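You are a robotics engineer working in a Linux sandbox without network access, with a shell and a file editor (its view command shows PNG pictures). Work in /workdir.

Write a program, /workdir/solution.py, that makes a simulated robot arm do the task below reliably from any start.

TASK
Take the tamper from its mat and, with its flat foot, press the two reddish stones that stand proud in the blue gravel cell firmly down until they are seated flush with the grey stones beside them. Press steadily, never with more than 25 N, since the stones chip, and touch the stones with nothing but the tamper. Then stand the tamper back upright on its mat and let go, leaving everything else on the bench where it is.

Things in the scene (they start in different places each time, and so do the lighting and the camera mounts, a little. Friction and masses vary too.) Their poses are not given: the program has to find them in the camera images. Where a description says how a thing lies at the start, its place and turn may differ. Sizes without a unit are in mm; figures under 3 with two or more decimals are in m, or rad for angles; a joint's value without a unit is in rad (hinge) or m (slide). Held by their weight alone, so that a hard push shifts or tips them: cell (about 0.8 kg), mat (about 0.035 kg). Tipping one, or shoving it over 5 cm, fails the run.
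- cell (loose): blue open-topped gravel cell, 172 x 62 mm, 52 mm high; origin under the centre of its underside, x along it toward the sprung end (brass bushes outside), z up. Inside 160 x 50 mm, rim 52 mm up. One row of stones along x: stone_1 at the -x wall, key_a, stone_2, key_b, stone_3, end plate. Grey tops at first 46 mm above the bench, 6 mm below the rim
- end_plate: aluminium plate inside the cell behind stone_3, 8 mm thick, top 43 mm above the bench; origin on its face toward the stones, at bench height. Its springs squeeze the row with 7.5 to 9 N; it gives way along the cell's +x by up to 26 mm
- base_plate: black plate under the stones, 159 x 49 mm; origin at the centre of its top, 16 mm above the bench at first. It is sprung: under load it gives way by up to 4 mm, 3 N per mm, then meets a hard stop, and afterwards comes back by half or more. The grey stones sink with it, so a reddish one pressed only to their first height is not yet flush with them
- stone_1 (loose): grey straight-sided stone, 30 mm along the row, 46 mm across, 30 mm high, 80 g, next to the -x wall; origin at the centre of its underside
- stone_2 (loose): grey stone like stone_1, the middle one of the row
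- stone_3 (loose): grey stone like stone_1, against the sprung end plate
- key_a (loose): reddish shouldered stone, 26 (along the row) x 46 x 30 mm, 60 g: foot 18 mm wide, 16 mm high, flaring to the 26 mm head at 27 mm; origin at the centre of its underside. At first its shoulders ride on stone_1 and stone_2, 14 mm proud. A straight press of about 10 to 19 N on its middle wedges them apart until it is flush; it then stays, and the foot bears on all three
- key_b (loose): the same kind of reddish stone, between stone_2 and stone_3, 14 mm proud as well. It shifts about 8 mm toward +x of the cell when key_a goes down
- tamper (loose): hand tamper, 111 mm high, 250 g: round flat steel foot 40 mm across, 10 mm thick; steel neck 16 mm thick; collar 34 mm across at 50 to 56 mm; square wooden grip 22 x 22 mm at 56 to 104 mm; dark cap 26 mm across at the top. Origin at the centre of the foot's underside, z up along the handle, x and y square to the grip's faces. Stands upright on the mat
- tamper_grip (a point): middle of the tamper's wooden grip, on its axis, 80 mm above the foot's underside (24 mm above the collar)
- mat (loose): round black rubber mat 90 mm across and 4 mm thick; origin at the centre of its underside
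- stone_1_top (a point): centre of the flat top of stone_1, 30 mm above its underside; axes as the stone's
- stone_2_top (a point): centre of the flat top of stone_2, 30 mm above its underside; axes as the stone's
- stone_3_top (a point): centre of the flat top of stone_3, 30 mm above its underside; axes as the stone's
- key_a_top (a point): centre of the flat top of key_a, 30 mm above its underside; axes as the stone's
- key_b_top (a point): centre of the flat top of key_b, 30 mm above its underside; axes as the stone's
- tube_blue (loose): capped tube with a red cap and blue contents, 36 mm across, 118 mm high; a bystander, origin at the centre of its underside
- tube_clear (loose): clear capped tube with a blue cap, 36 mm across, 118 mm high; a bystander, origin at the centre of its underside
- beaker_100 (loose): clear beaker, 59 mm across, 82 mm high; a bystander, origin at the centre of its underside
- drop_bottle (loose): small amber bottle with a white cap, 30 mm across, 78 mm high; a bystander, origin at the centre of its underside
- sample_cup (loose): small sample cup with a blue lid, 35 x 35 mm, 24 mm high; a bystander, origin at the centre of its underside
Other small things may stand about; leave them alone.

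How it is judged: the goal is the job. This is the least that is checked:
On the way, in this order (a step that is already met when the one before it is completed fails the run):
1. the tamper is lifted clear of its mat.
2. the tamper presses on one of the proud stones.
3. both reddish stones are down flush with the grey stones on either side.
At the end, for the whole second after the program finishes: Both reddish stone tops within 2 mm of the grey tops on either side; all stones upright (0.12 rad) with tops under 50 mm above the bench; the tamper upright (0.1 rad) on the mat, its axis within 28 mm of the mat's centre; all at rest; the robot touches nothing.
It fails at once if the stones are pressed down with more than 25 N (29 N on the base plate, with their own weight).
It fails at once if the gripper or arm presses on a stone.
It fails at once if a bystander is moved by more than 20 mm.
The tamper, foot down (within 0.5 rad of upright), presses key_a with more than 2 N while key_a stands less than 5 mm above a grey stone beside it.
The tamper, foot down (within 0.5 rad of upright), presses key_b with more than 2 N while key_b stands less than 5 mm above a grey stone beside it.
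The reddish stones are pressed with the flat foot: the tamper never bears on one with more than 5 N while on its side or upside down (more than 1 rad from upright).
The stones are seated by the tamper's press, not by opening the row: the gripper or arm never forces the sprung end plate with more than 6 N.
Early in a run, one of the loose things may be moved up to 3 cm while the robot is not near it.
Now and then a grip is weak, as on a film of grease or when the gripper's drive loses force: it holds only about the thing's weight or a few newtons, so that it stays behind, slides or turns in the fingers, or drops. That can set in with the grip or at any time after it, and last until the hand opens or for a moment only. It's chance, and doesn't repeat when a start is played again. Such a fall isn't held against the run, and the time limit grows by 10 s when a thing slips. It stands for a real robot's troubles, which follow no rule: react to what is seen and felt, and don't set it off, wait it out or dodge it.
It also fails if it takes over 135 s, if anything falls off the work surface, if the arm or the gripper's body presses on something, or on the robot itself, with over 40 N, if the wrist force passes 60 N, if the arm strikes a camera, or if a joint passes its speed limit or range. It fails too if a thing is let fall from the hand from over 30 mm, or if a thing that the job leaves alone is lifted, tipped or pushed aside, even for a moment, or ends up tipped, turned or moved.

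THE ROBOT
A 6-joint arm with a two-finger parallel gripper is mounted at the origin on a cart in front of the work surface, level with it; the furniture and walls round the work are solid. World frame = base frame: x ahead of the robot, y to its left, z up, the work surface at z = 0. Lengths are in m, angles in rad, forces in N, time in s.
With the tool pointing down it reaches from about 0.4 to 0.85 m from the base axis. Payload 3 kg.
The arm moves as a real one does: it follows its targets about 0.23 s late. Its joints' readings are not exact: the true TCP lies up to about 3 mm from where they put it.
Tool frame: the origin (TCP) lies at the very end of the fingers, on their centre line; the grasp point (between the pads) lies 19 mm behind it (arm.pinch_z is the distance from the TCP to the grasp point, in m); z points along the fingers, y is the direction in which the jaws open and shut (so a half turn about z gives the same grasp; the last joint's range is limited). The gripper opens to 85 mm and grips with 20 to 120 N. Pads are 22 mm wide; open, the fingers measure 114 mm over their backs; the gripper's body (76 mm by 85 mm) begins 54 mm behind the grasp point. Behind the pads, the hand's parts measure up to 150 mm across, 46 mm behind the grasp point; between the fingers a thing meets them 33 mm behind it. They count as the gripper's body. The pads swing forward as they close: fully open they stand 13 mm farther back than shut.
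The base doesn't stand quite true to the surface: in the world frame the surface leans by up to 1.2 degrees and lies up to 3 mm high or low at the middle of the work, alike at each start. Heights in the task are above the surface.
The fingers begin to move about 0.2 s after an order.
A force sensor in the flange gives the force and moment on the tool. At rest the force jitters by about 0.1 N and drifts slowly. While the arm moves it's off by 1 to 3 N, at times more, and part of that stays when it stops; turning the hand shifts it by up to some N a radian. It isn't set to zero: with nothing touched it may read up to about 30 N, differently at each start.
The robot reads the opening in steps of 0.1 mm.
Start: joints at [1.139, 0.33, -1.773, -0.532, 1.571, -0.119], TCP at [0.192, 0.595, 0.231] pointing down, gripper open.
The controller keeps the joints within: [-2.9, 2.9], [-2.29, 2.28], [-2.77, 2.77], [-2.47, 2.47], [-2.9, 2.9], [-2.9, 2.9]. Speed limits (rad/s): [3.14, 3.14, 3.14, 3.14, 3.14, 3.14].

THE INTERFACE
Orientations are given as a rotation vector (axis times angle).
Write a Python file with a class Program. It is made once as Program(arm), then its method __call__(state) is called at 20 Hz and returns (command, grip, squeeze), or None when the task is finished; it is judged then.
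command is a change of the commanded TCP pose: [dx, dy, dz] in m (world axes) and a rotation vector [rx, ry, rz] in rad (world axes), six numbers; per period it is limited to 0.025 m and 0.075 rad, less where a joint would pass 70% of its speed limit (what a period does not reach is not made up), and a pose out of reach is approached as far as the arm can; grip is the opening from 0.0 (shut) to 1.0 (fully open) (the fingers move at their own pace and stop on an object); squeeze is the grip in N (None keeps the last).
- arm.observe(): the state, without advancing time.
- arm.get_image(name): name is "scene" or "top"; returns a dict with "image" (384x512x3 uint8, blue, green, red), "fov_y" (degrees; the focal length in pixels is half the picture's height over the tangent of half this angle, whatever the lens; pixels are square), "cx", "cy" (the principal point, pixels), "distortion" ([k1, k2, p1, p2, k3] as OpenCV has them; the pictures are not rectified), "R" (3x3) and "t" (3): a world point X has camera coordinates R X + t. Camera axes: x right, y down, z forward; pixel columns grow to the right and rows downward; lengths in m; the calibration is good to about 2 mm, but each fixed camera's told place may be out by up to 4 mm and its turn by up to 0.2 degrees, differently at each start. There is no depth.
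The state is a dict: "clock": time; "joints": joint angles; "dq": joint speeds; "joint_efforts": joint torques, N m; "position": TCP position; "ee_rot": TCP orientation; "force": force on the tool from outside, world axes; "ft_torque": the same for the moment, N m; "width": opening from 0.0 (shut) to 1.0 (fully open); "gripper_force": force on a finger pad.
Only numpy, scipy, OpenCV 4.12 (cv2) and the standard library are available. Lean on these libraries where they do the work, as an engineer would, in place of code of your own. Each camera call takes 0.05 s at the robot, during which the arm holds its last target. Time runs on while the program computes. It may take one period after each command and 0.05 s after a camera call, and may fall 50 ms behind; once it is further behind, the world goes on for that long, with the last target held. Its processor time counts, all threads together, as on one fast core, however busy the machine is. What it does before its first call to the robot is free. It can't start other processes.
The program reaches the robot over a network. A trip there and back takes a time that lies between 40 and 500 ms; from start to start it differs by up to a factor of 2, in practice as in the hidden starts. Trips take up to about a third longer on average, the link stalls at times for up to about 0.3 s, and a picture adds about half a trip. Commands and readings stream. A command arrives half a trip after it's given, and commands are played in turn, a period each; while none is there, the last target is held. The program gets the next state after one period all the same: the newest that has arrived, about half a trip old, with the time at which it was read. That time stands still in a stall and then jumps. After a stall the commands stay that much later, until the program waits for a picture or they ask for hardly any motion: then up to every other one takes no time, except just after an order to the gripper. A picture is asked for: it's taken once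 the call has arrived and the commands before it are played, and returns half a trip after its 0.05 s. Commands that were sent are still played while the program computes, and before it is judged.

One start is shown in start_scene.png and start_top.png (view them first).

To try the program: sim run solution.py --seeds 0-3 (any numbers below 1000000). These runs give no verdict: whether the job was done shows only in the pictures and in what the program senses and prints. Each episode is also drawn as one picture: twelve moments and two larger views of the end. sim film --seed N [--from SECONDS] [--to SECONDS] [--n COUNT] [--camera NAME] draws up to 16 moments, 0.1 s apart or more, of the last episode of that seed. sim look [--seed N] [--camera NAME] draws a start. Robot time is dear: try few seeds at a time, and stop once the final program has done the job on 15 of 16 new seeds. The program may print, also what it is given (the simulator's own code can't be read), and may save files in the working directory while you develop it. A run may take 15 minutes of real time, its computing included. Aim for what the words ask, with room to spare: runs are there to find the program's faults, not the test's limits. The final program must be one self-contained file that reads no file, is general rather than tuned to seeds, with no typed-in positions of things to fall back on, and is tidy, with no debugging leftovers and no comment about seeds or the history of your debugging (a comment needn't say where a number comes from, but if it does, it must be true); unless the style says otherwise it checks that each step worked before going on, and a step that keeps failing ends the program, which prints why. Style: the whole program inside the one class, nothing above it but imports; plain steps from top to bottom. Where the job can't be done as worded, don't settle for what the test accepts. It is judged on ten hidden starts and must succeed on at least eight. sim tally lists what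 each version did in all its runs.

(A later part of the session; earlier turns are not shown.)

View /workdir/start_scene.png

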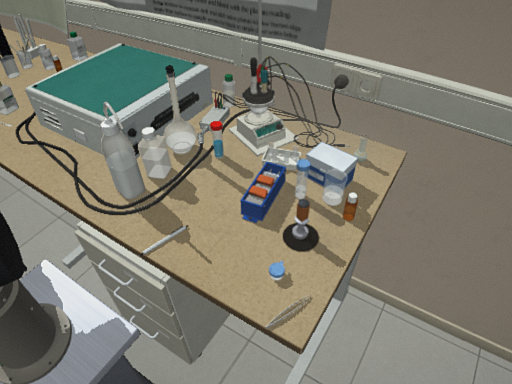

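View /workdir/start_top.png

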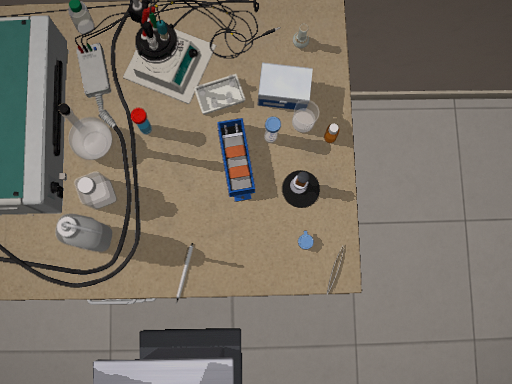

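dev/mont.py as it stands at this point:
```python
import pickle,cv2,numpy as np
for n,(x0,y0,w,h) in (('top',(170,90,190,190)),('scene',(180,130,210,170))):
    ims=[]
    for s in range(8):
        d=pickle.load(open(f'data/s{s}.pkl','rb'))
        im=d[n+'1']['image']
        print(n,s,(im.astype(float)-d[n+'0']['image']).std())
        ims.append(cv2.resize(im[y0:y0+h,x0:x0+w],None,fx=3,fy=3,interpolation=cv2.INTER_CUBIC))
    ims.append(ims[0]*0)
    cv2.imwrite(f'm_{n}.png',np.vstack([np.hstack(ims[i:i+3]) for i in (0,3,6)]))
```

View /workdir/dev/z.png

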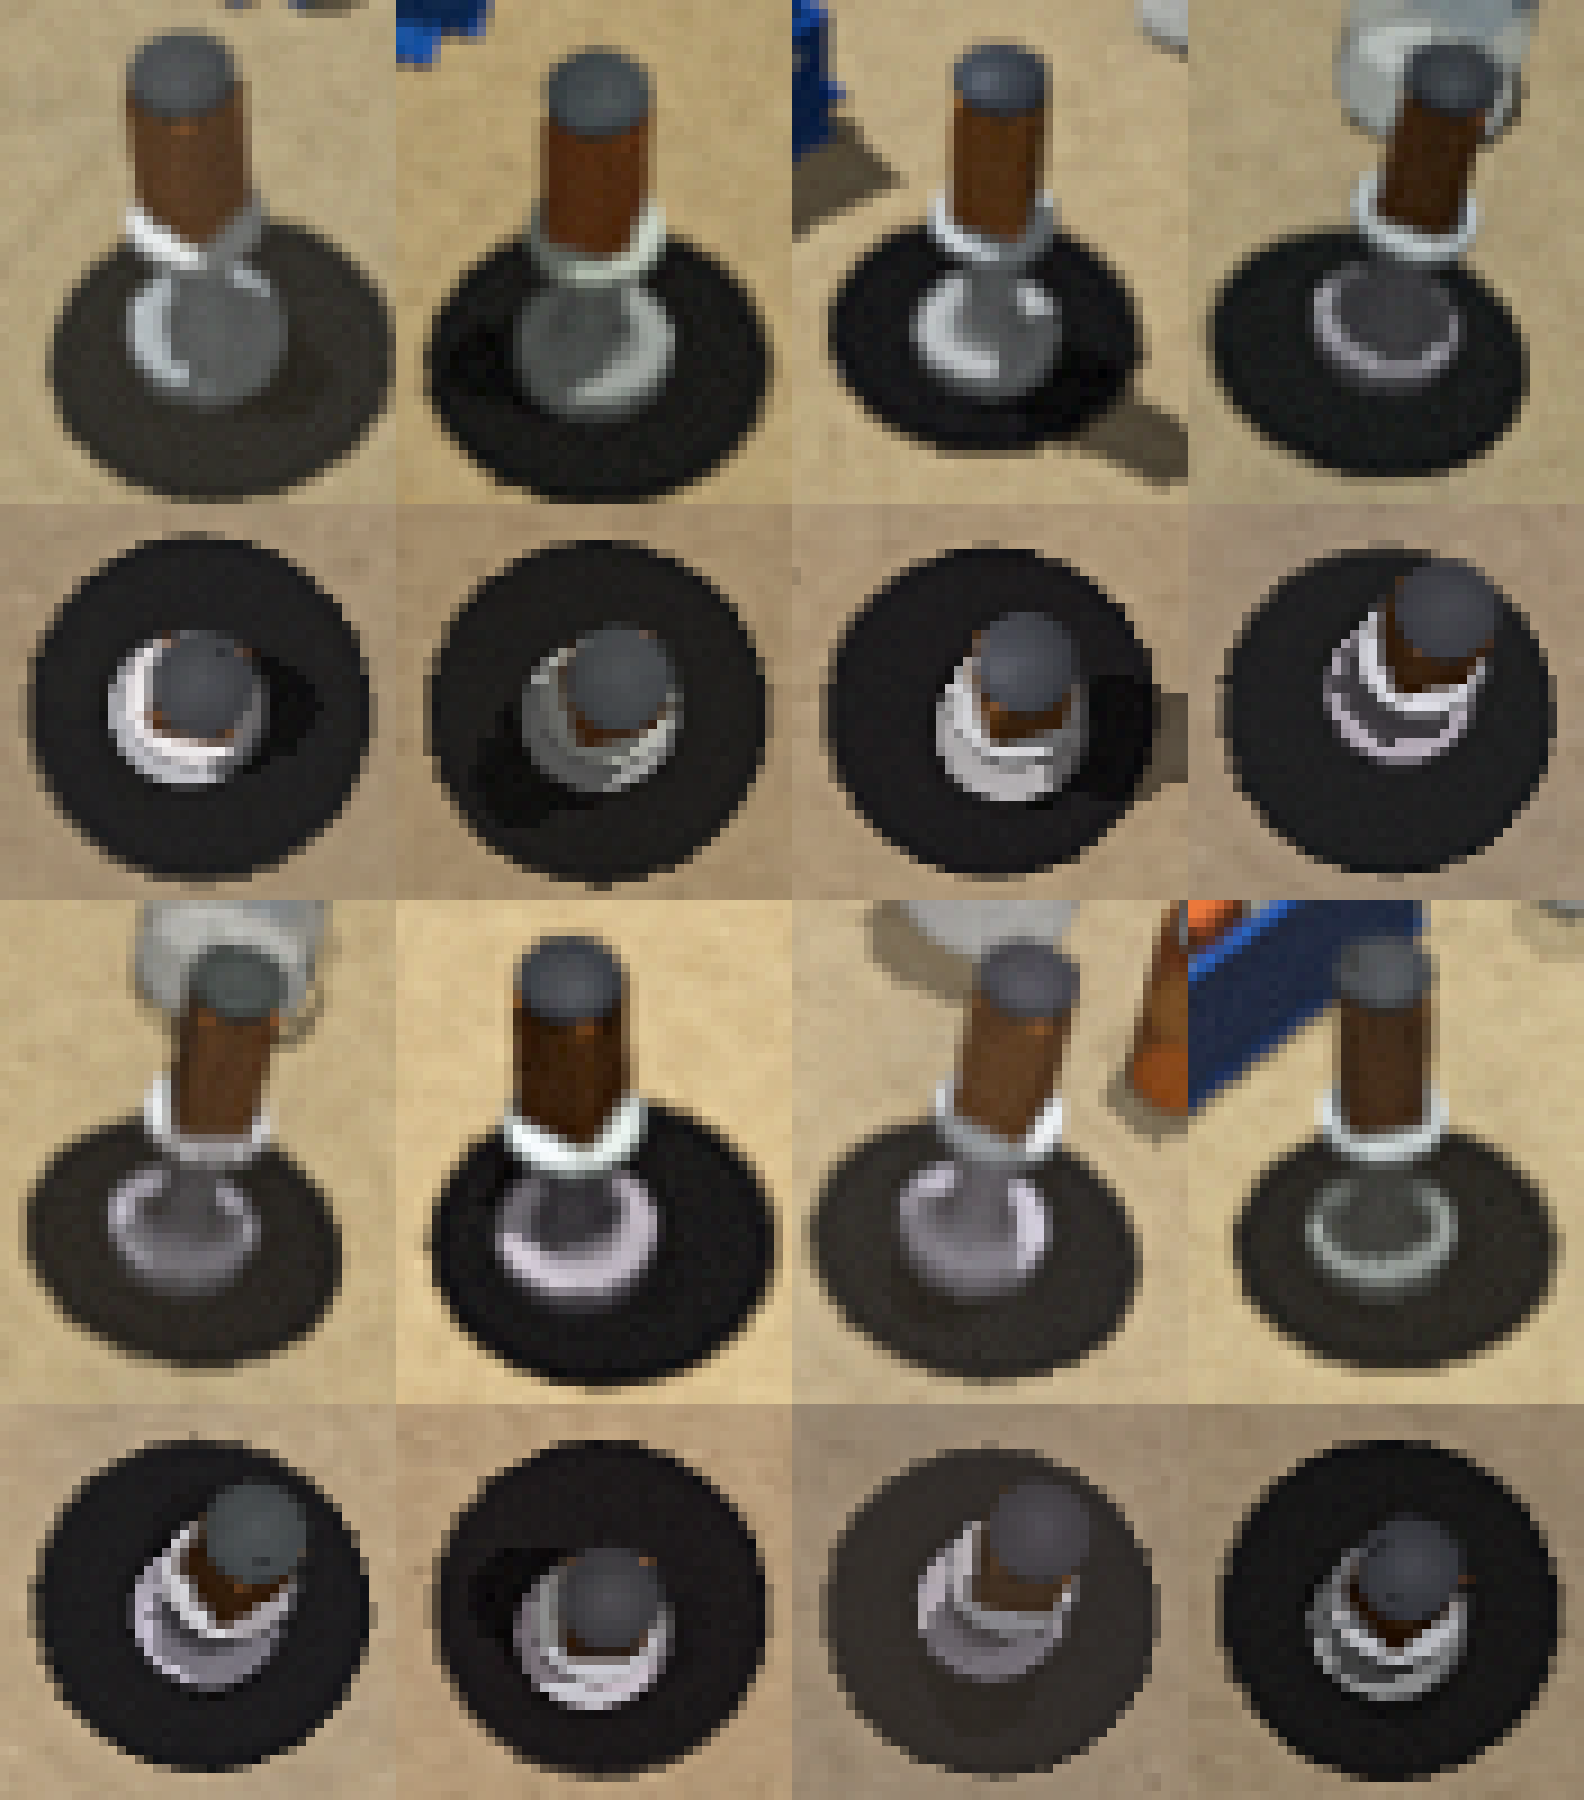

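```bash
cd /workdir/dev; cat > vis.py <<'E'
import cv2
import numpy as np
from scipy.optimize import least_squares
from scipy.spatial.transform import Rotation


class Vis:
    # ---------------------------------------------------------------- camera geometry

    def picture(self, name):
        shot = self.arm.get_image(name)
        image, R, t = shot["image"], np.array(shot["R"], float), np.array(shot["t"], float)
        f = image.shape[0] / 2 / np.tan(np.radians(shot["fov_y"]) / 2)
        return {"image": image, "R": R, "t": t, "rvec": cv2.Rodrigues(R)[0], "eye": -R.T @ t,
                "K": np.array([[f, 0, shot["cx"]], [0, f, shot["cy"]], [0, 0, 1]]),
                "lens": np.array(shot["distortion"], float)}

    @staticmethod
    def project(view, points):
        points = np.ascontiguousarray(points, float).reshape(-1, 3)
        return cv2.projectPoints(points, view["rvec"], view["t"], view["K"], view["lens"])[0][:, 0]

    @staticmethod
    def back_project(view, pixels, height):
        """The points at the given height that the pixels look at."""
        flat = cv2.undistortPoints(np.array(pixels, float).reshape(-1, 1, 2), view["K"], view["lens"])
        rays = cv2.convertPointsToHomogeneous(flat)[:, 0] @ view["R"]
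        return view["eye"] + rays * (height - view["eye"][2]) / rays[:, 2:]

    def blobs(self, view, mask, height):
        """Centre and area of each patch of the mask, taken to lie at the given height."""
        _, _, stats, centres = cv2.connectedComponentsWithStats(mask.astype(np.uint8), connectivity=4)
        found = []
        for pixels, centre in zip(stats[1:, cv2.CC_STAT_AREA], centres[1:]):
            if pixels >= 15:
                p = self.back_project(view, centre + [[0, 0], [1, 0], [0, 1]], height)
                found.append((p[0], pixels * np.linalg.norm(np.cross(p[1] - p[0], p[2] - p[0]))))
        return found

    # ---------------------------------------------------------------- shapes

    @staticmethod
    def disc(diameter, *heights):
        a = np.linspace(0, 2 * np.pi, 24, endpoint=False)
        return np.vstack([np.c_[np.cos(a) * diameter / 2, np.sin(a) * diameter / 2, a * 0 + z] for z in heights])

    @staticmethod
    def box(xs, ys, zs):
        return np.array([[x, y, z] for x in xs for y in ys for z in zs], float)

    def make_shapes(self):
        """Each shape is a list of (paint, convex part in mm), later parts hiding earlier ones."""
        disc, box = self.disc, self.box
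        self.mat_shape = [("rubber", disc(90, 0, 4))]
        self.tamper_shape = [
            ("foot side", disc(40, 0, 10)), ("foot", disc(40, 10)), ("neck", disc(16, 10, 50)),
            ("collar side", disc(34, 50, 56)), ("collar", disc(34, 56)),
            ("wood", box((-11, 11), (-11, 11), (56, 104))),
            ("cap", np.vstack([disc(26, 104), disc(21, 108), disc(8, 111)]))]

    def cell_shape(self, key_tops):
        box = self.box
        return [("blue side", box((-86, 86), (-31, 31), (0, 52))), ("rim", box((-86, 86), (-31, 31), (52,))),
                ("inside", box((-80, 80), (-25, 25), (52,)))]

    @staticmethod
    def place(points_mm, pose):
        """Model points in the world, for a pose (x, y, z, yaw)."""
        return Rotation.from_euler("z", pose[3]).apply(np.asarray(points_mm) / 1000) + pose[:3]

    def cover(self, view, points, pixels):
        """Signed distance in pixels from the outline of a convex part, positive inside."""
        hull = cv2.convexHull(self.project(view, points).astype(np.float32))[:, 0].astype(float)
        edges = np.roll(hull, -1, axis=0) - hull
        inward = np.c_[-edges[:, 1], edges[:, 0]] / np.linalg.norm(edges, axis=1)[:, None]
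        return (inward @ pixels.T - (inward * hull).sum(1)[:, None]).min(0)

    def pixels_near(self, view, shape, pose, margin):
        parts = [self.place(part, pose) for _, part in shape]
        corners = self.project(view, np.vstack(parts))
        lo = np.maximum(corners.min(0) - margin, 0).astype(int)
        hi = np.minimum(corners.max(0) + margin + 1, view["image"].shape[1::-1]).astype(int)
        pixels = np.mgrid[lo[0]:hi[0], lo[1]:hi[1]].reshape(2, -1).T
        return pixels[np.max([self.cover(view, part, pixels) for part in parts], axis=0) > -margin]

    def mismatch(self, view, pixels, backdrop, shape, pose):
        """Draw the shape over the backdrop layers, with the colours that suit the picture best,
        and return what is left of the picture."""
        layers = dict(enumerate(backdrop))
        for paint, part in shape:
            share = np.clip(0.5 + self.cover(view, self.place(part, pose), pixels) / 1.5, 0, 1)
            layers = {name: layer * (1 - share) for name, layer in layers.items()}
            layers[paint] = layers.get(paint, 0) + share
        drawn = np.array(list(layers.values())).T
        seen = view["image"][pixels[:, 1], pixels[:, 0]] @ self.COLOUR_AXES
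        colours = np.linalg.solve(drawn.T @ drawn + 1e-3 * np.eye(len(layers)), drawn.T @ seen)
        self.dbg = (pixels, drawn @ colours @ np.linalg.inv(self.COLOUR_AXES))
        return (drawn @ colours - seen).ravel()

    COLOUR_AXES = np.array([[0.2, -1, -0.5], [0.2, 0, 1], [0.2, 1, -0.5]])
E
cat > z2.py <<'E'
import pickle,cv2,numpy as np
A=[]
for s,(a,b),(c,e) in ((0,(270,150),(230,220)),(1,(205,175),(112,200)),(5,(150,180),(60,245))):
    d=pickle.load(open(f'data/s{s}.pkl','rb'))
    x,y=180+a//3,130+b//3
    p=cv2.resize(d['scene1']['image'][y-34:y+34,x-36:x+36],None,fx=8,fy=8,interpolation=cv2.INTER_NEAREST)
    x,y=170+c//3,90+e//3
    q=cv2.resize(d['top1']['image'][y-46:y+46,x-36:x+36],None,fx=8,fy=8,interpolation=cv2.INTER_NEAREST)
    A.append(np.vstack([p,q]))
cv2.imwrite('z.png',np.hstack(A))
E
python3 z2.py
```

View /workdir/dev/z.png

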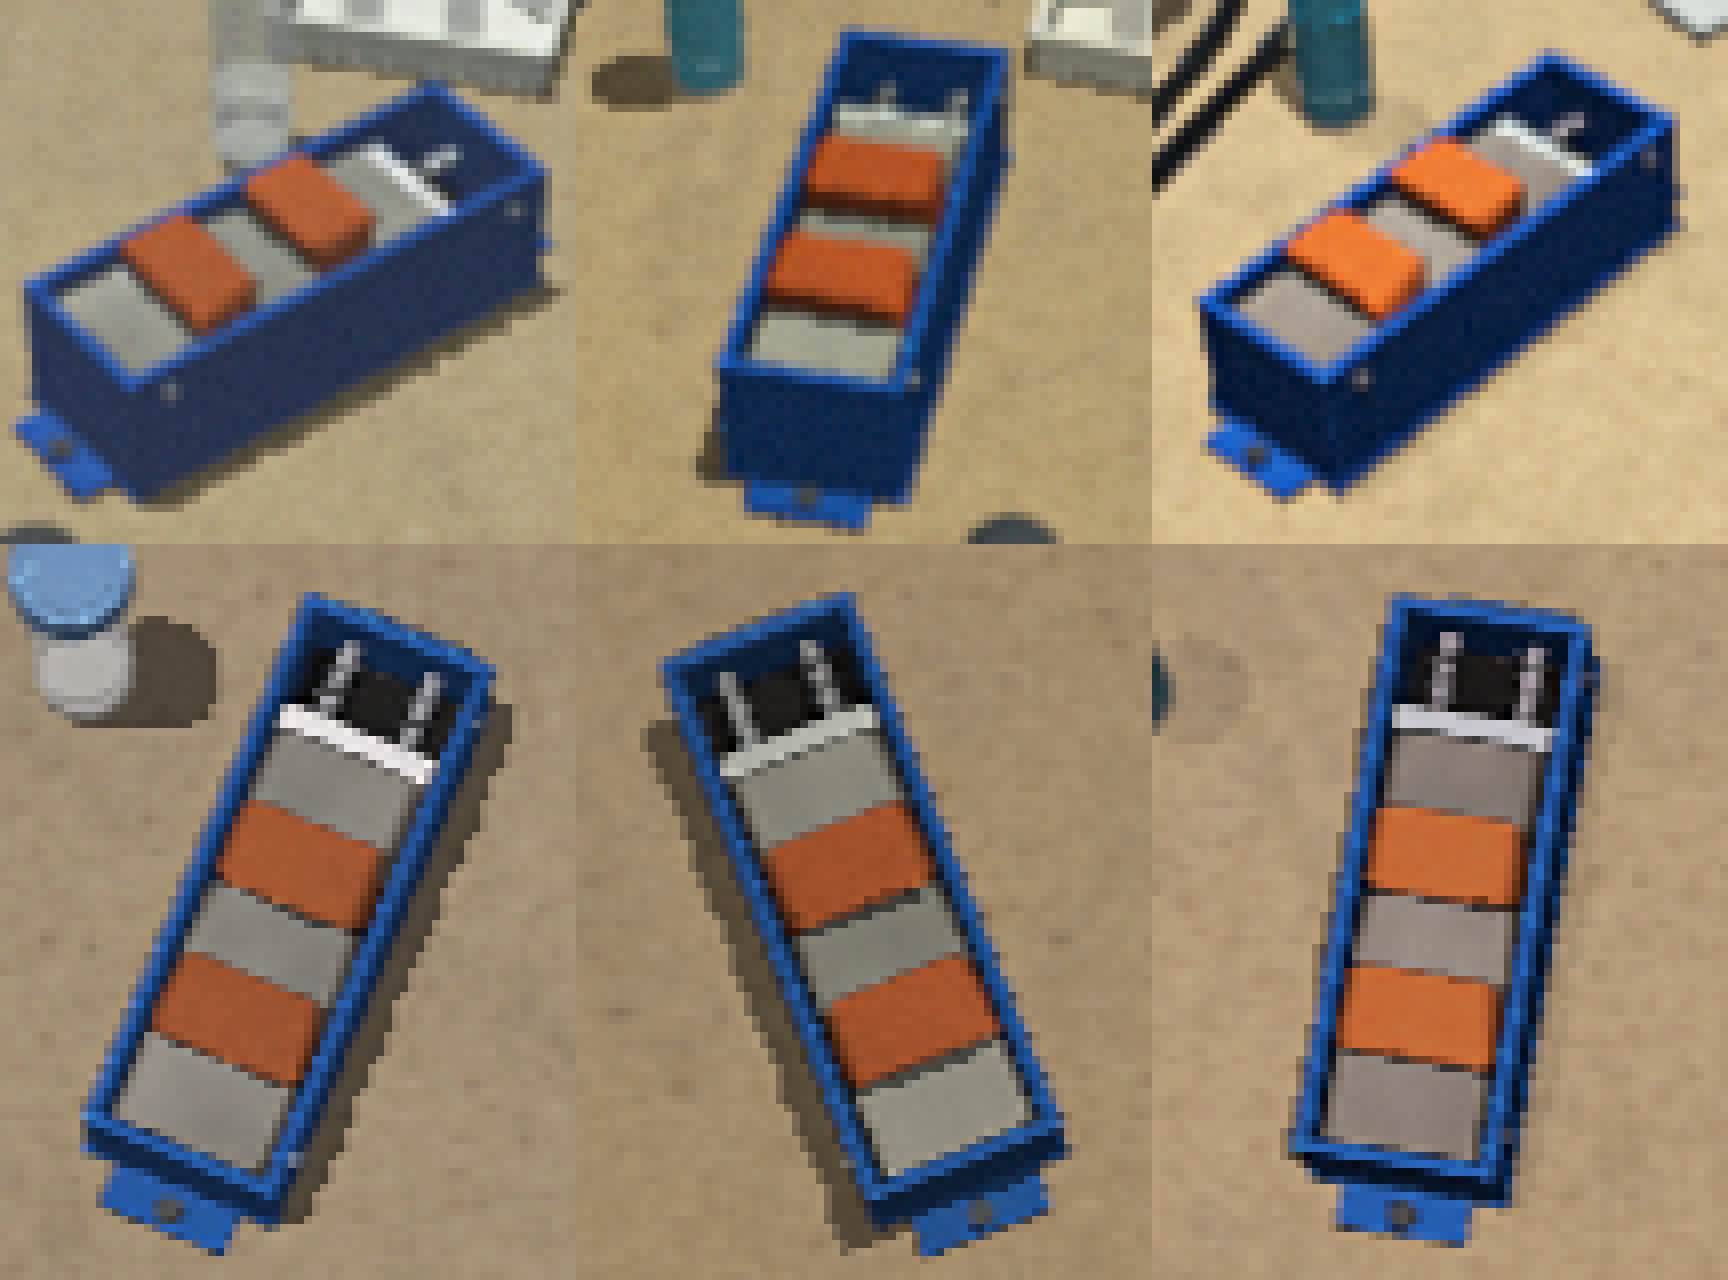

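```bash
cd /workdir/dev; python3 - <<'E'
s=open('vis.py').read()
a=s.index("    def cell_shape"); b=s.index("    @staticmethod\n    def place")
s=s[:a]+'''    @staticmethod
    def key_places(sunk):
        """Where the keys' middles and the end plate are along the cell (mm), given how far each key has sunk."""
        a, b = np.interp(sunk, (0, 11), (18, 26))
        return -50 + a / 2, -20 + a + b / 2, 10 + a + b

    def cell_shape(self, view, pose, sunk):
        box = self.box
        *keys, end = self.key_places(sunk)
        eye = Rotation.from_euler("z", -pose[3]).apply(view["eye"] - pose[:3]) * 1000
        far, near = [("rim", box((-101, 101), (-20, 20), (3,))), ("pit", box((-80, 80), (-25, 25), (16,)))], []
        for xs, ys, is_near in (((-86, -80), (-31, 31), eye[0] < -80), ((80, 86), (-31, 31), eye[0] > 80),
                                ((-86, 86), (-31, -25), eye[1] < -25), ((-86, 86), (25, 31), eye[1] > 25)):
            (near if is_near else far).append(("wall", box(xs, ys, (0, 52))))
        rims = lambda walls: [("rim", part[1::2]) for paint, part in walls if paint == "wall"]
        row = [("plate", box((end, end + 8), (-24, 24), (43,))), ("grey", box((-80, end), (-23, 23), (46,)))]
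        for x, down in zip(keys, sunk):
            top = box((x - 13, x + 13), (-23, 23), (60 - down,))
            row += [("key side", np.vstack([top, box((x - 9, x + 9), (-23, 23), (46,))])), ("key", top)]
        return far + rims(far) + row + near + rims(near)

'''+s[b:]
s+='''
    def fit(self, view, draw, start, steps, pixels=None, behind=()):
        """Adjust the parameters of draw(parameters) -> (shape, pose) until it matches the picture."""
        start, steps = np.array(start, float), np.array(steps, float)
        if pixels is None:
            pixels = self.pixels_near(view, *draw(start), 4)
        backdrop = self.layers(view, pixels, {"bench": np.ones(len(pixels))}, *behind) if behind else {"bench": np.ones(len(pixels))}
        result = least_squares(lambda p: self.mismatch(view, pixels, backdrop, *draw(start + (p - 1) * steps)),
                               np.ones(len(start)), diff_step=0.02, loss="soft_l1", f_scale=10, xtol=0.01, ftol=1e-4, max_nfev=15)
        return start + (result.x - 1) * steps, result.cost

    def find_mat(self, top):
        value = top["image"].max(axis=2).astype(np.float32)
        radius = 0.045 * top["K"][0, 0] / top["eye"][2]
        distance = np.hypot(*np.mgrid[-26:27, -26:27]) / radius
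        dark = (value < 0.55 * np.median(value)).astype(np.float32)
        ring, around = (distance > 0.65) & (distance < 0.92), (distance > 1.05) & (distance < 1.3)
        score = cv2.filter2D(dark, -1, ring / ring.sum() - around / around.sum())
        _, best, _, pixel = cv2.minMaxLoc(score)
        self.matscore=best
        return self.back_project(top, pixel, 0.004)[0] if best > 0.5 else None

    def find_cell(self, top):
        hsv = cv2.cvtColor(top["image"], cv2.COLOR_BGR2HSV)
        orange = cv2.inRange(hsv, (4, 135, 80), (15, 255, 255))
        blue = cv2.inRange(hsv, (100, 110, 25), (122, 255, 255))
        keys = [p for p, area in self.blobs(top, orange, 0.06) if 700e-6 < area < 1900e-6]
        rim = np.array([[x, y, 52] for x in np.linspace(-83, 83, 20) for y in (-28, 28)] +
                       [[x, y, 52] for x in (-83, 83) for y in np.linspace(-28, 28, 10)])
        best, best_score = None, 0.6
        for a in keys:
            for b in keys:
                if 0.040 < np.linalg.norm(b - a) < 0.060:
                    yaw = np.arctan2(*(b - a)[1::-1])
                    pose = np.r_[self.place([17, 0, -60], np.r_[(a + b) / 2, yaw]), yaw]
                    spots = self.project(top, self.place(rim, pose)).astype(np.float32)[None]
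                    score = cv2.remap(blue, spots, None, cv2.INTER_LINEAR).mean() / 255
                    print('  cell score %.2f'%score,end='')
                    if score > best_score:
                        best, best_score = pose, score
        return best
'''
a=s.index("    def mismatch"); b=s.index("        drawn = np.array")
s=s[:a]+'''    def layers(self, view, pixels, layers, shape, pose):
        for paint, part in shape:
            share = np.clip(0.5 + self.cover(view, self.place(part, pose), pixels) / 1.5, 0, 1)
            layers = {name: layer * (1 - share) for name, layer in layers.items()}
            layers[paint] = layers.get(paint, 0) + share
        return layers

    def mismatch(self, view, pixels, backdrop, shape, pose):
        layers = self.layers(view, pixels, backdrop, shape, pose)
'''+s[b:]
s=s.replace("start + (p - 1) * steps","start + p * steps").replace("np.ones(len(start)), diff_step=0.02,","np.zeros(len(start)), jac=lambda p: approx_fprime(p, f, 0.1),").replace("(result.x - 1)","result.x")
s=s.replace("        result = least_squares(lambda p: self.mismatch(view, pixels, backdrop, *draw(start + p * steps)),","        f=lambda p: self.mismatch(view, pixels, backdrop, *draw(start + p * steps))\n        result = least_squares(f,").replace("import least_squares","import least_squares, approx_fprime")
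open('vis.py','w').write(s)
E
cat > t1.py <<'E'
import pickle,time,numpy as np,cv2
from vis import Vis
np.set_printoptions(precision=1,suppress=True,linewidth=200)
class Arm:
    def __init__(s,d): s.d=d
    def get_image(s,n): return s.d[n+'1']
def show(v,view,w=44):
    px,c=v.dbg; im=view['image'].copy(); im[px[:,1],px[:,0]]=np.clip(c,0,255)
    x,y=px.mean(0).astype(int)
    return cv2.resize(np.hstack([a[y-w:y+w,x-w:x+w] for a in (view['image'],im)]),(440,220),interpolation=cv2.INTER_CUBIC)
rows=[]
for s in range(8):
    v=Vis(); v.arm=Arm(pickle.load(open(f'data/s{s}.pkl','rb'))); v.make_shapes()
    top,sc=v.picture('top'),v.picture('scene')
    m0=v.find_mat(top); c0=v.find_cell(top); print(' mat score',v.matscore); row=[]
    t=None
    for view in (top,sc):
        t0=time.process_time()
        m,_=v.fit(view,lambda p:(v.mat_shape,np.r_[p,0,0]),m0[:2],[.002,.002])
        c,_=v.fit(view,lambda p:(v.cell_shape(view,c0,(0,0)),np.r_[p[:2],0,p[2]]),c0[[0,1,3]],[.002,.002,.03]); row.append(show(v,view))
        t1=time.process_time()
        st=m if t is None else t[:2]+m-mt
        r=[v.fit(view,lambda p:(v.tamper_shape,np.r_[p[:2],.004,p[2]]),np.r_[st,y],[.002,.002,.2],behind=(v.mat_shape,np.r_[m,0,0])) for y in (0,.52,1.05)]
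        t=min(r,key=lambda a:a[1])[0]; mt=m
        t,_=v.fit(view,lambda p:(v.tamper_shape,np.r_[p[:2],.004,p[2]]),t,[.002,.002,.2],behind=(v.mat_shape,np.r_[m,0,0])); row.append(show(v,view,26))
        print(s,'mat',m*1e3,'cell',c*[1e3,1e3,57.3],'tamper-mat',(t[:2]-m)*1e3,'%.1f'%(t[2]*57.3%90),[(round(a[0][2]*57.3%90),round(a[1])) for a in r],'%.2f %.2f'%(t1-t0,time.process_time()-t1))
    rows.append(np.hstack(row))
cv2.imwrite('z.png',np.vstack(rows))
E
OMP_NUM_THREADS=1 python3 t1.py
```

View /workdir/dev/z.png

```text
  cell score 0.58  cell score 0.97 mat score 1.0
0 mat [ 397.4 -229.9] cell [ 598.4 -185.5  -22.3] tamper-mat [-1.5  4.2] 82.8 [(83, 22876), (83, 22886), (83, 22916)] 0.23 0.49
0 mat [ 393.5 -230.6] cell [ 595.9 -185.1  -21.7] tamper-mat [-0.8  4.4] 60.8 [(6, 51697), (15, 50700), (61, 48230)] 0.34 0.45
  cell score 0.50  cell score 0.88 mat score 0.9999999403953552
1 mat [ 437.9 -260.3] cell [ 583.5 -114.6   20.6] tamper-mat [-2.7  0.2] 13.4 [(13, 17537), (17, 17758), (64, 21173)] 0.18 0.63
1 mat [ 442.1 -265.3] cell [ 587.7 -119.9   21.3] tamper-mat [-2.8  0.2] 18.3 [(18, 50248), (21, 50415), (38, 57318)] 0.32 0.41
  cell score 0.53  cell score 0.93 mat score 0.9879518747329712
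2 mat [ 536.5 -251.1] cell [ 506.9 -116.5  -18.6] tamper-mat [-7.3 -4. ] 10.9 [(11, 26275), (11, 26249), (11, 26310)] 0.22 0.70
2 mat [ 531.2 -248.6] cell [ 500.1 -114.6  -18. ] tamper-mat [-7.4 -3.8] 35.2 [(21, 47089), (35, 47063), (35, 47211)] 0.40 0.37
  cell score 0.53  cell score 0.92 mat score 0.9855371713638306
3 mat [ 597.5 -376.3] cell [ 583.4 -181.     4. ] tamper-mat [ 2.7 -1.7] 11.1 [(11, 32841), (11, 33064), (7, 33354)] 0.30 0.67
3 mat [ 599.4 -371.4] cell [ 583.2 -177.5    4.9] tamper-mat [ 4.9 -1.3] 12.7 [(13, 84903), (17, 85708), (12, 89207)] 0.31 0.64
  cell score 0.55  cell score 0.94 mat score 0.957317054271698
4 mat [ 591.3 -372.4] cell [605.7 -64.8 -19.3] tamper-mat [-4.9  0.4] 32.4 [(32, 28873), (32, 29197), (37, 34882)] 0.33 0.65
4 mat [ 596.7 -371.9] cell [608.3 -62.4 -18.4] tamper-mat [-3.9  0.8] 27.3 [(5, 84387), (27, 79281), (28, 81927)] 0.20 0.50
  cell score 0.58  cell score 0.98 mat score 1.0
5 mat [ 420.7 -259.6] cell [576.8 -70.5  -9.7] tamper-mat [-8.6  3.3] 0.5 [(1, 21748), (75, 23218), (86, 21831)] 0.29 0.94
5 mat [ 423.8 -259.2] cell [579.1 -68.4  -8.6] tamper-mat [-8.4  3.4] 14.4 [(14, 76327), (14, 75981), (53, 87659)] 0.25 0.49
  cell score 0.51  cell score 0.88 mat score 0.946581244468689
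6 mat [ 576.7 -389.5] cell [565.9 -41.6  -5.4] tamper-mat [-1.4  1.7] 83.0 [(83, 15638), (83, 15903), (83, 15668)] 0.23 0.54
6 mat [ 580.1 -385.7] cell [568.2 -37.1  -4.6] tamper-mat [-0.4  2. ] 1.3 [(1, 63556), (23, 71632), (1, 65632)] 0.25 0.39
  cell score 0.56  cell score 0.97 mat score 1.0
7 mat [ 510.3 -257.6] cell [ 548.8 -156.7  -12.4] tamper-mat [-6.6  1.5] 41.1 [(33, 28114), (40, 17032), (50, 27194)] 0.28 0.82
7 mat [ 506.5 -257.9] cell [ 544.4 -157.5  -12. ] tamper-mat [-3.1  3.9] 33.2 [(25, 183658), (33, 170396), (33, 188703)] 0.35 0.67
```

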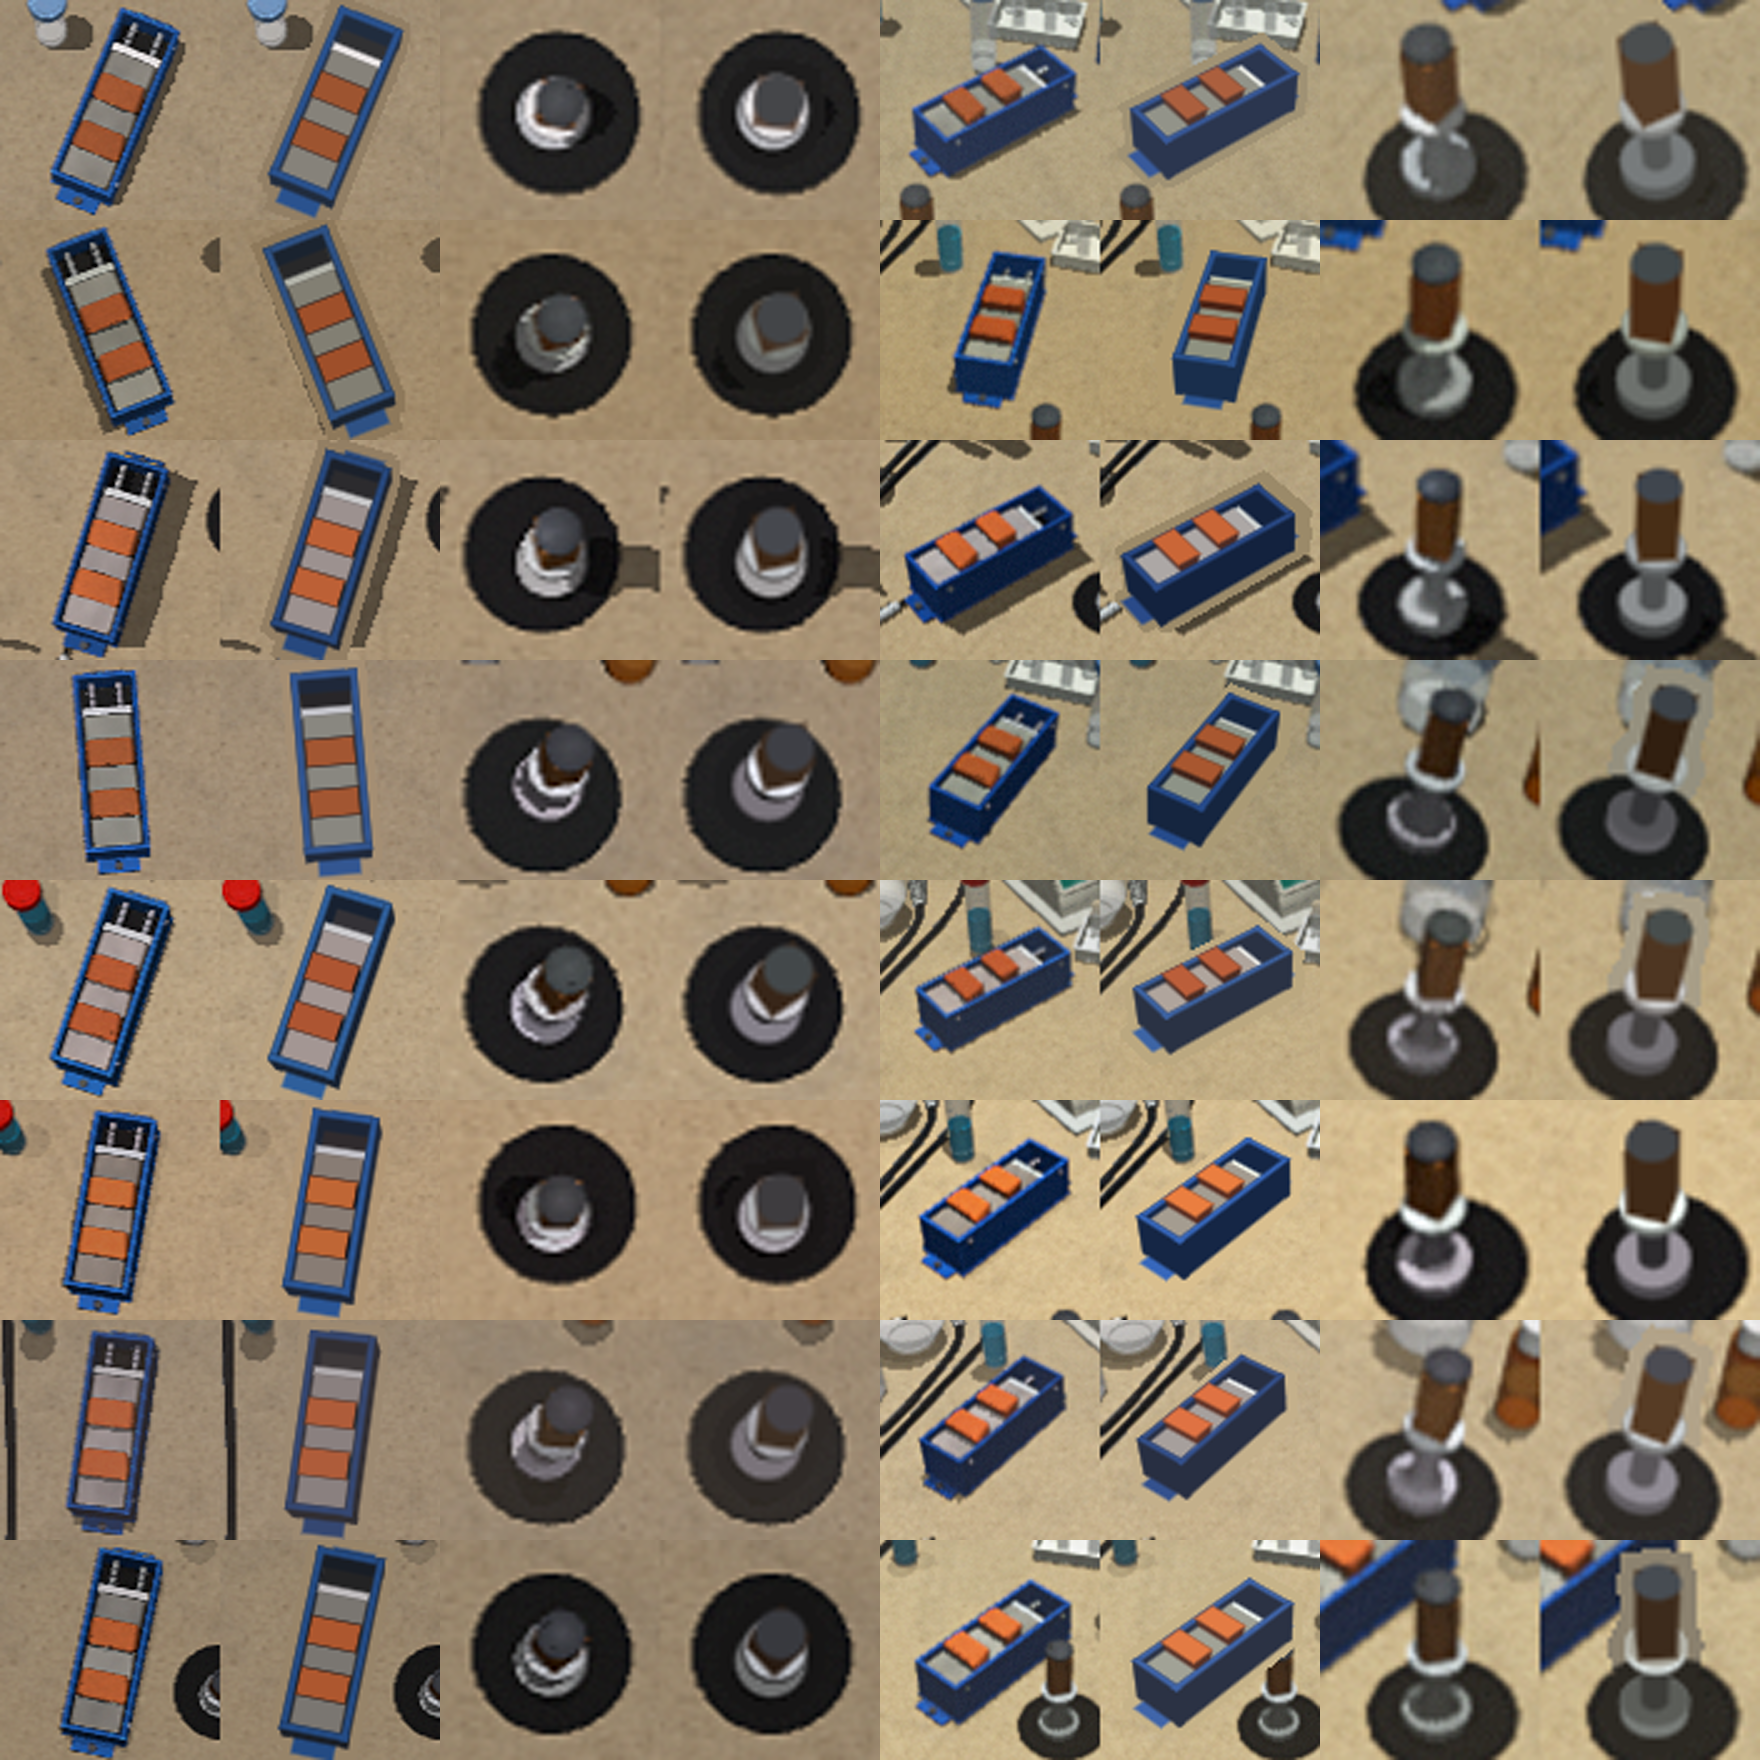

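```bash
cd /workdir/dev; cat > t2.py <<'E'
import pickle,time,numpy as np,cv2
from vis import Vis
np.set_printoptions(precision=1,suppress=True,linewidth=200)
class Arm:
    def __init__(s,d): s.d=d
    def get_image(s,n): return s.d[n+'1']
for g in (1,2.2):
  for s in range(8):
    v=Vis(); v.arm=Arm(pickle.load(open(f'data/s{s}.pkl','rb'))); v.make_shapes()
    top,sc=v.picture('top'),v.picture('scene')
    m0=v.find_mat(top); t=None; out=''
    for view in (top,sc):
        view['image']=255*(view['image']/255.)**g
        m,_=v.fit(view,lambda p:(v.mat_shape,np.r_[p,0,0]),m0[:2],[.002,.002])
        md,_=v.fit(view,lambda p:([('r',v.disc(p[2],0,4))],np.r_[p[:2],0,0]),np.r_[m,90],[.002,.002,2])
        st=m if t is None else t[:2]+m-mt
        def draw(p):
            sh=list(v.tamper_shape); w,c=p[3],abs(p[4])
            sh[5]=('wood',np.vstack([v.box((-w,w),(-w+c,w-c),(56,104)),v.box((-w+c,w-c),(-w,w),(56,104))]))
            return sh,np.r_[p[:2],.004,p[2]]
        r=[v.fit(view,draw,np.r_[st,y,11,1],[.002,.002,.2,1,2],behind=(v.mat_shape,np.r_[m,0,0])) for y in (0,.52,1.05)]
        t=min(r,key=lambda a:a[1])[0]; mt=m
        out+=f" | D {md[2]:.1f} {(t[:2]-m)*1e3} yaw {t[2]*57.3%90:.1f} {t[3:]}"
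    print(g,s,out)
E
OMP_NUM_THREADS=1 python3 t2.py
```

```text
1 0  | D 89.8 [-1.7  4.2] yaw 79.5 [10.3 -0. ] | D 89.4 [-0.7  4.3] yaw 81.3 [10.  0.]
1 1  | D 89.7 [-2.9  0.2] yaw 59.2 [13.4 12.1] | D 88.6 [-2.9  0. ] yaw 12.0 [ 9.8 -0. ]
1 2  | D 90.3 [-7.3 -4. ] yaw 57.5 [14.8 15. ] | D 89.2 [-7.3 -3.9] yaw 4.6 [10.7  4.5]
1 3  | D 90.2 [ 2.3 -1.5] yaw 11.7 [9.8 0. ] | D 89.1 [ 4.  -1.5] yaw 9.8 [10.9  4.4]
1 4  | D 89.7 [-5.3  0.6] yaw 74.6 [13.4 12.3] | D 89.5 [-4.   0.9] yaw 75.9 [14.1 13.5]
1 5  | D 89.5 [-8.7  3.3] yaw 44.2 [-2.8 -9.8] | D 88.4 [-8.5  3.3] yaw 89.0 [ 9.7 -0.1]
1 6  | D 90.4 [-1.7  1.8] yaw 84.8 [10.5  0.8] | D 90.1 [-0.4  2. ] yaw 85.7 [10.6  1.6]
1 7  | D 90.0 [-3.5  0.9] yaw 67.0 [8.2 5.1] | D 88.8 [-3.1  3.8] yaw 33.4 [11.2  1.8]
2.2 0  | D 90.6 [-1.4  4. ] yaw 83.0 [11.1 -0.1] | D 90.5 [-0.6  4.4] yaw 70.6 [10.8  1.2]
2.2 1  | D 90.4 [-2.5 -0.1] yaw 28.7 [12.7  5.5] | D 90.4 [-2.9  0.5] yaw 18.7 [11.9  4.6]
2.2 2  | D 91.1 [-7.2 -4.3] yaw 12.4 [11.4 -0.1] | D 91.1 [-7.3 -4.1] yaw 31.4 [12.3  5.9]
2.2 3  | D 90.9 [ 2.4 -1.6] yaw 11.4 [10.5 -0.1] | D 90.6 [ 3.7 -1.6] yaw 11.5 [11.9  4.9]
2.2 4  | D 90.4 [-1.9 -1.1] yaw 28.4 [13.  -0.5] | D 90.8 [-4.1  0.8] yaw 28.7 [11.8  3.3]
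2.2 5  | D 90.4 [-8.2  3.3] yaw 47.3 [13.5 -9.8] | D 90.0 [-8.4  3.6] yaw 88.8 [10.1 -0.1]
2.2 6  | D 90.9 [-1.5  1.6] yaw 83.4 [11.1  1.1] | D 91.2 [-0.4  2.2] yaw 0.1 [11.6  3.2]
2.2 7  | D 90.7 [-3.3  1.1] yaw 38.8 [13.6  0.1] | D 90.2 [-1.3  6.1] yaw 30.6 [13.2 -0.1]
```

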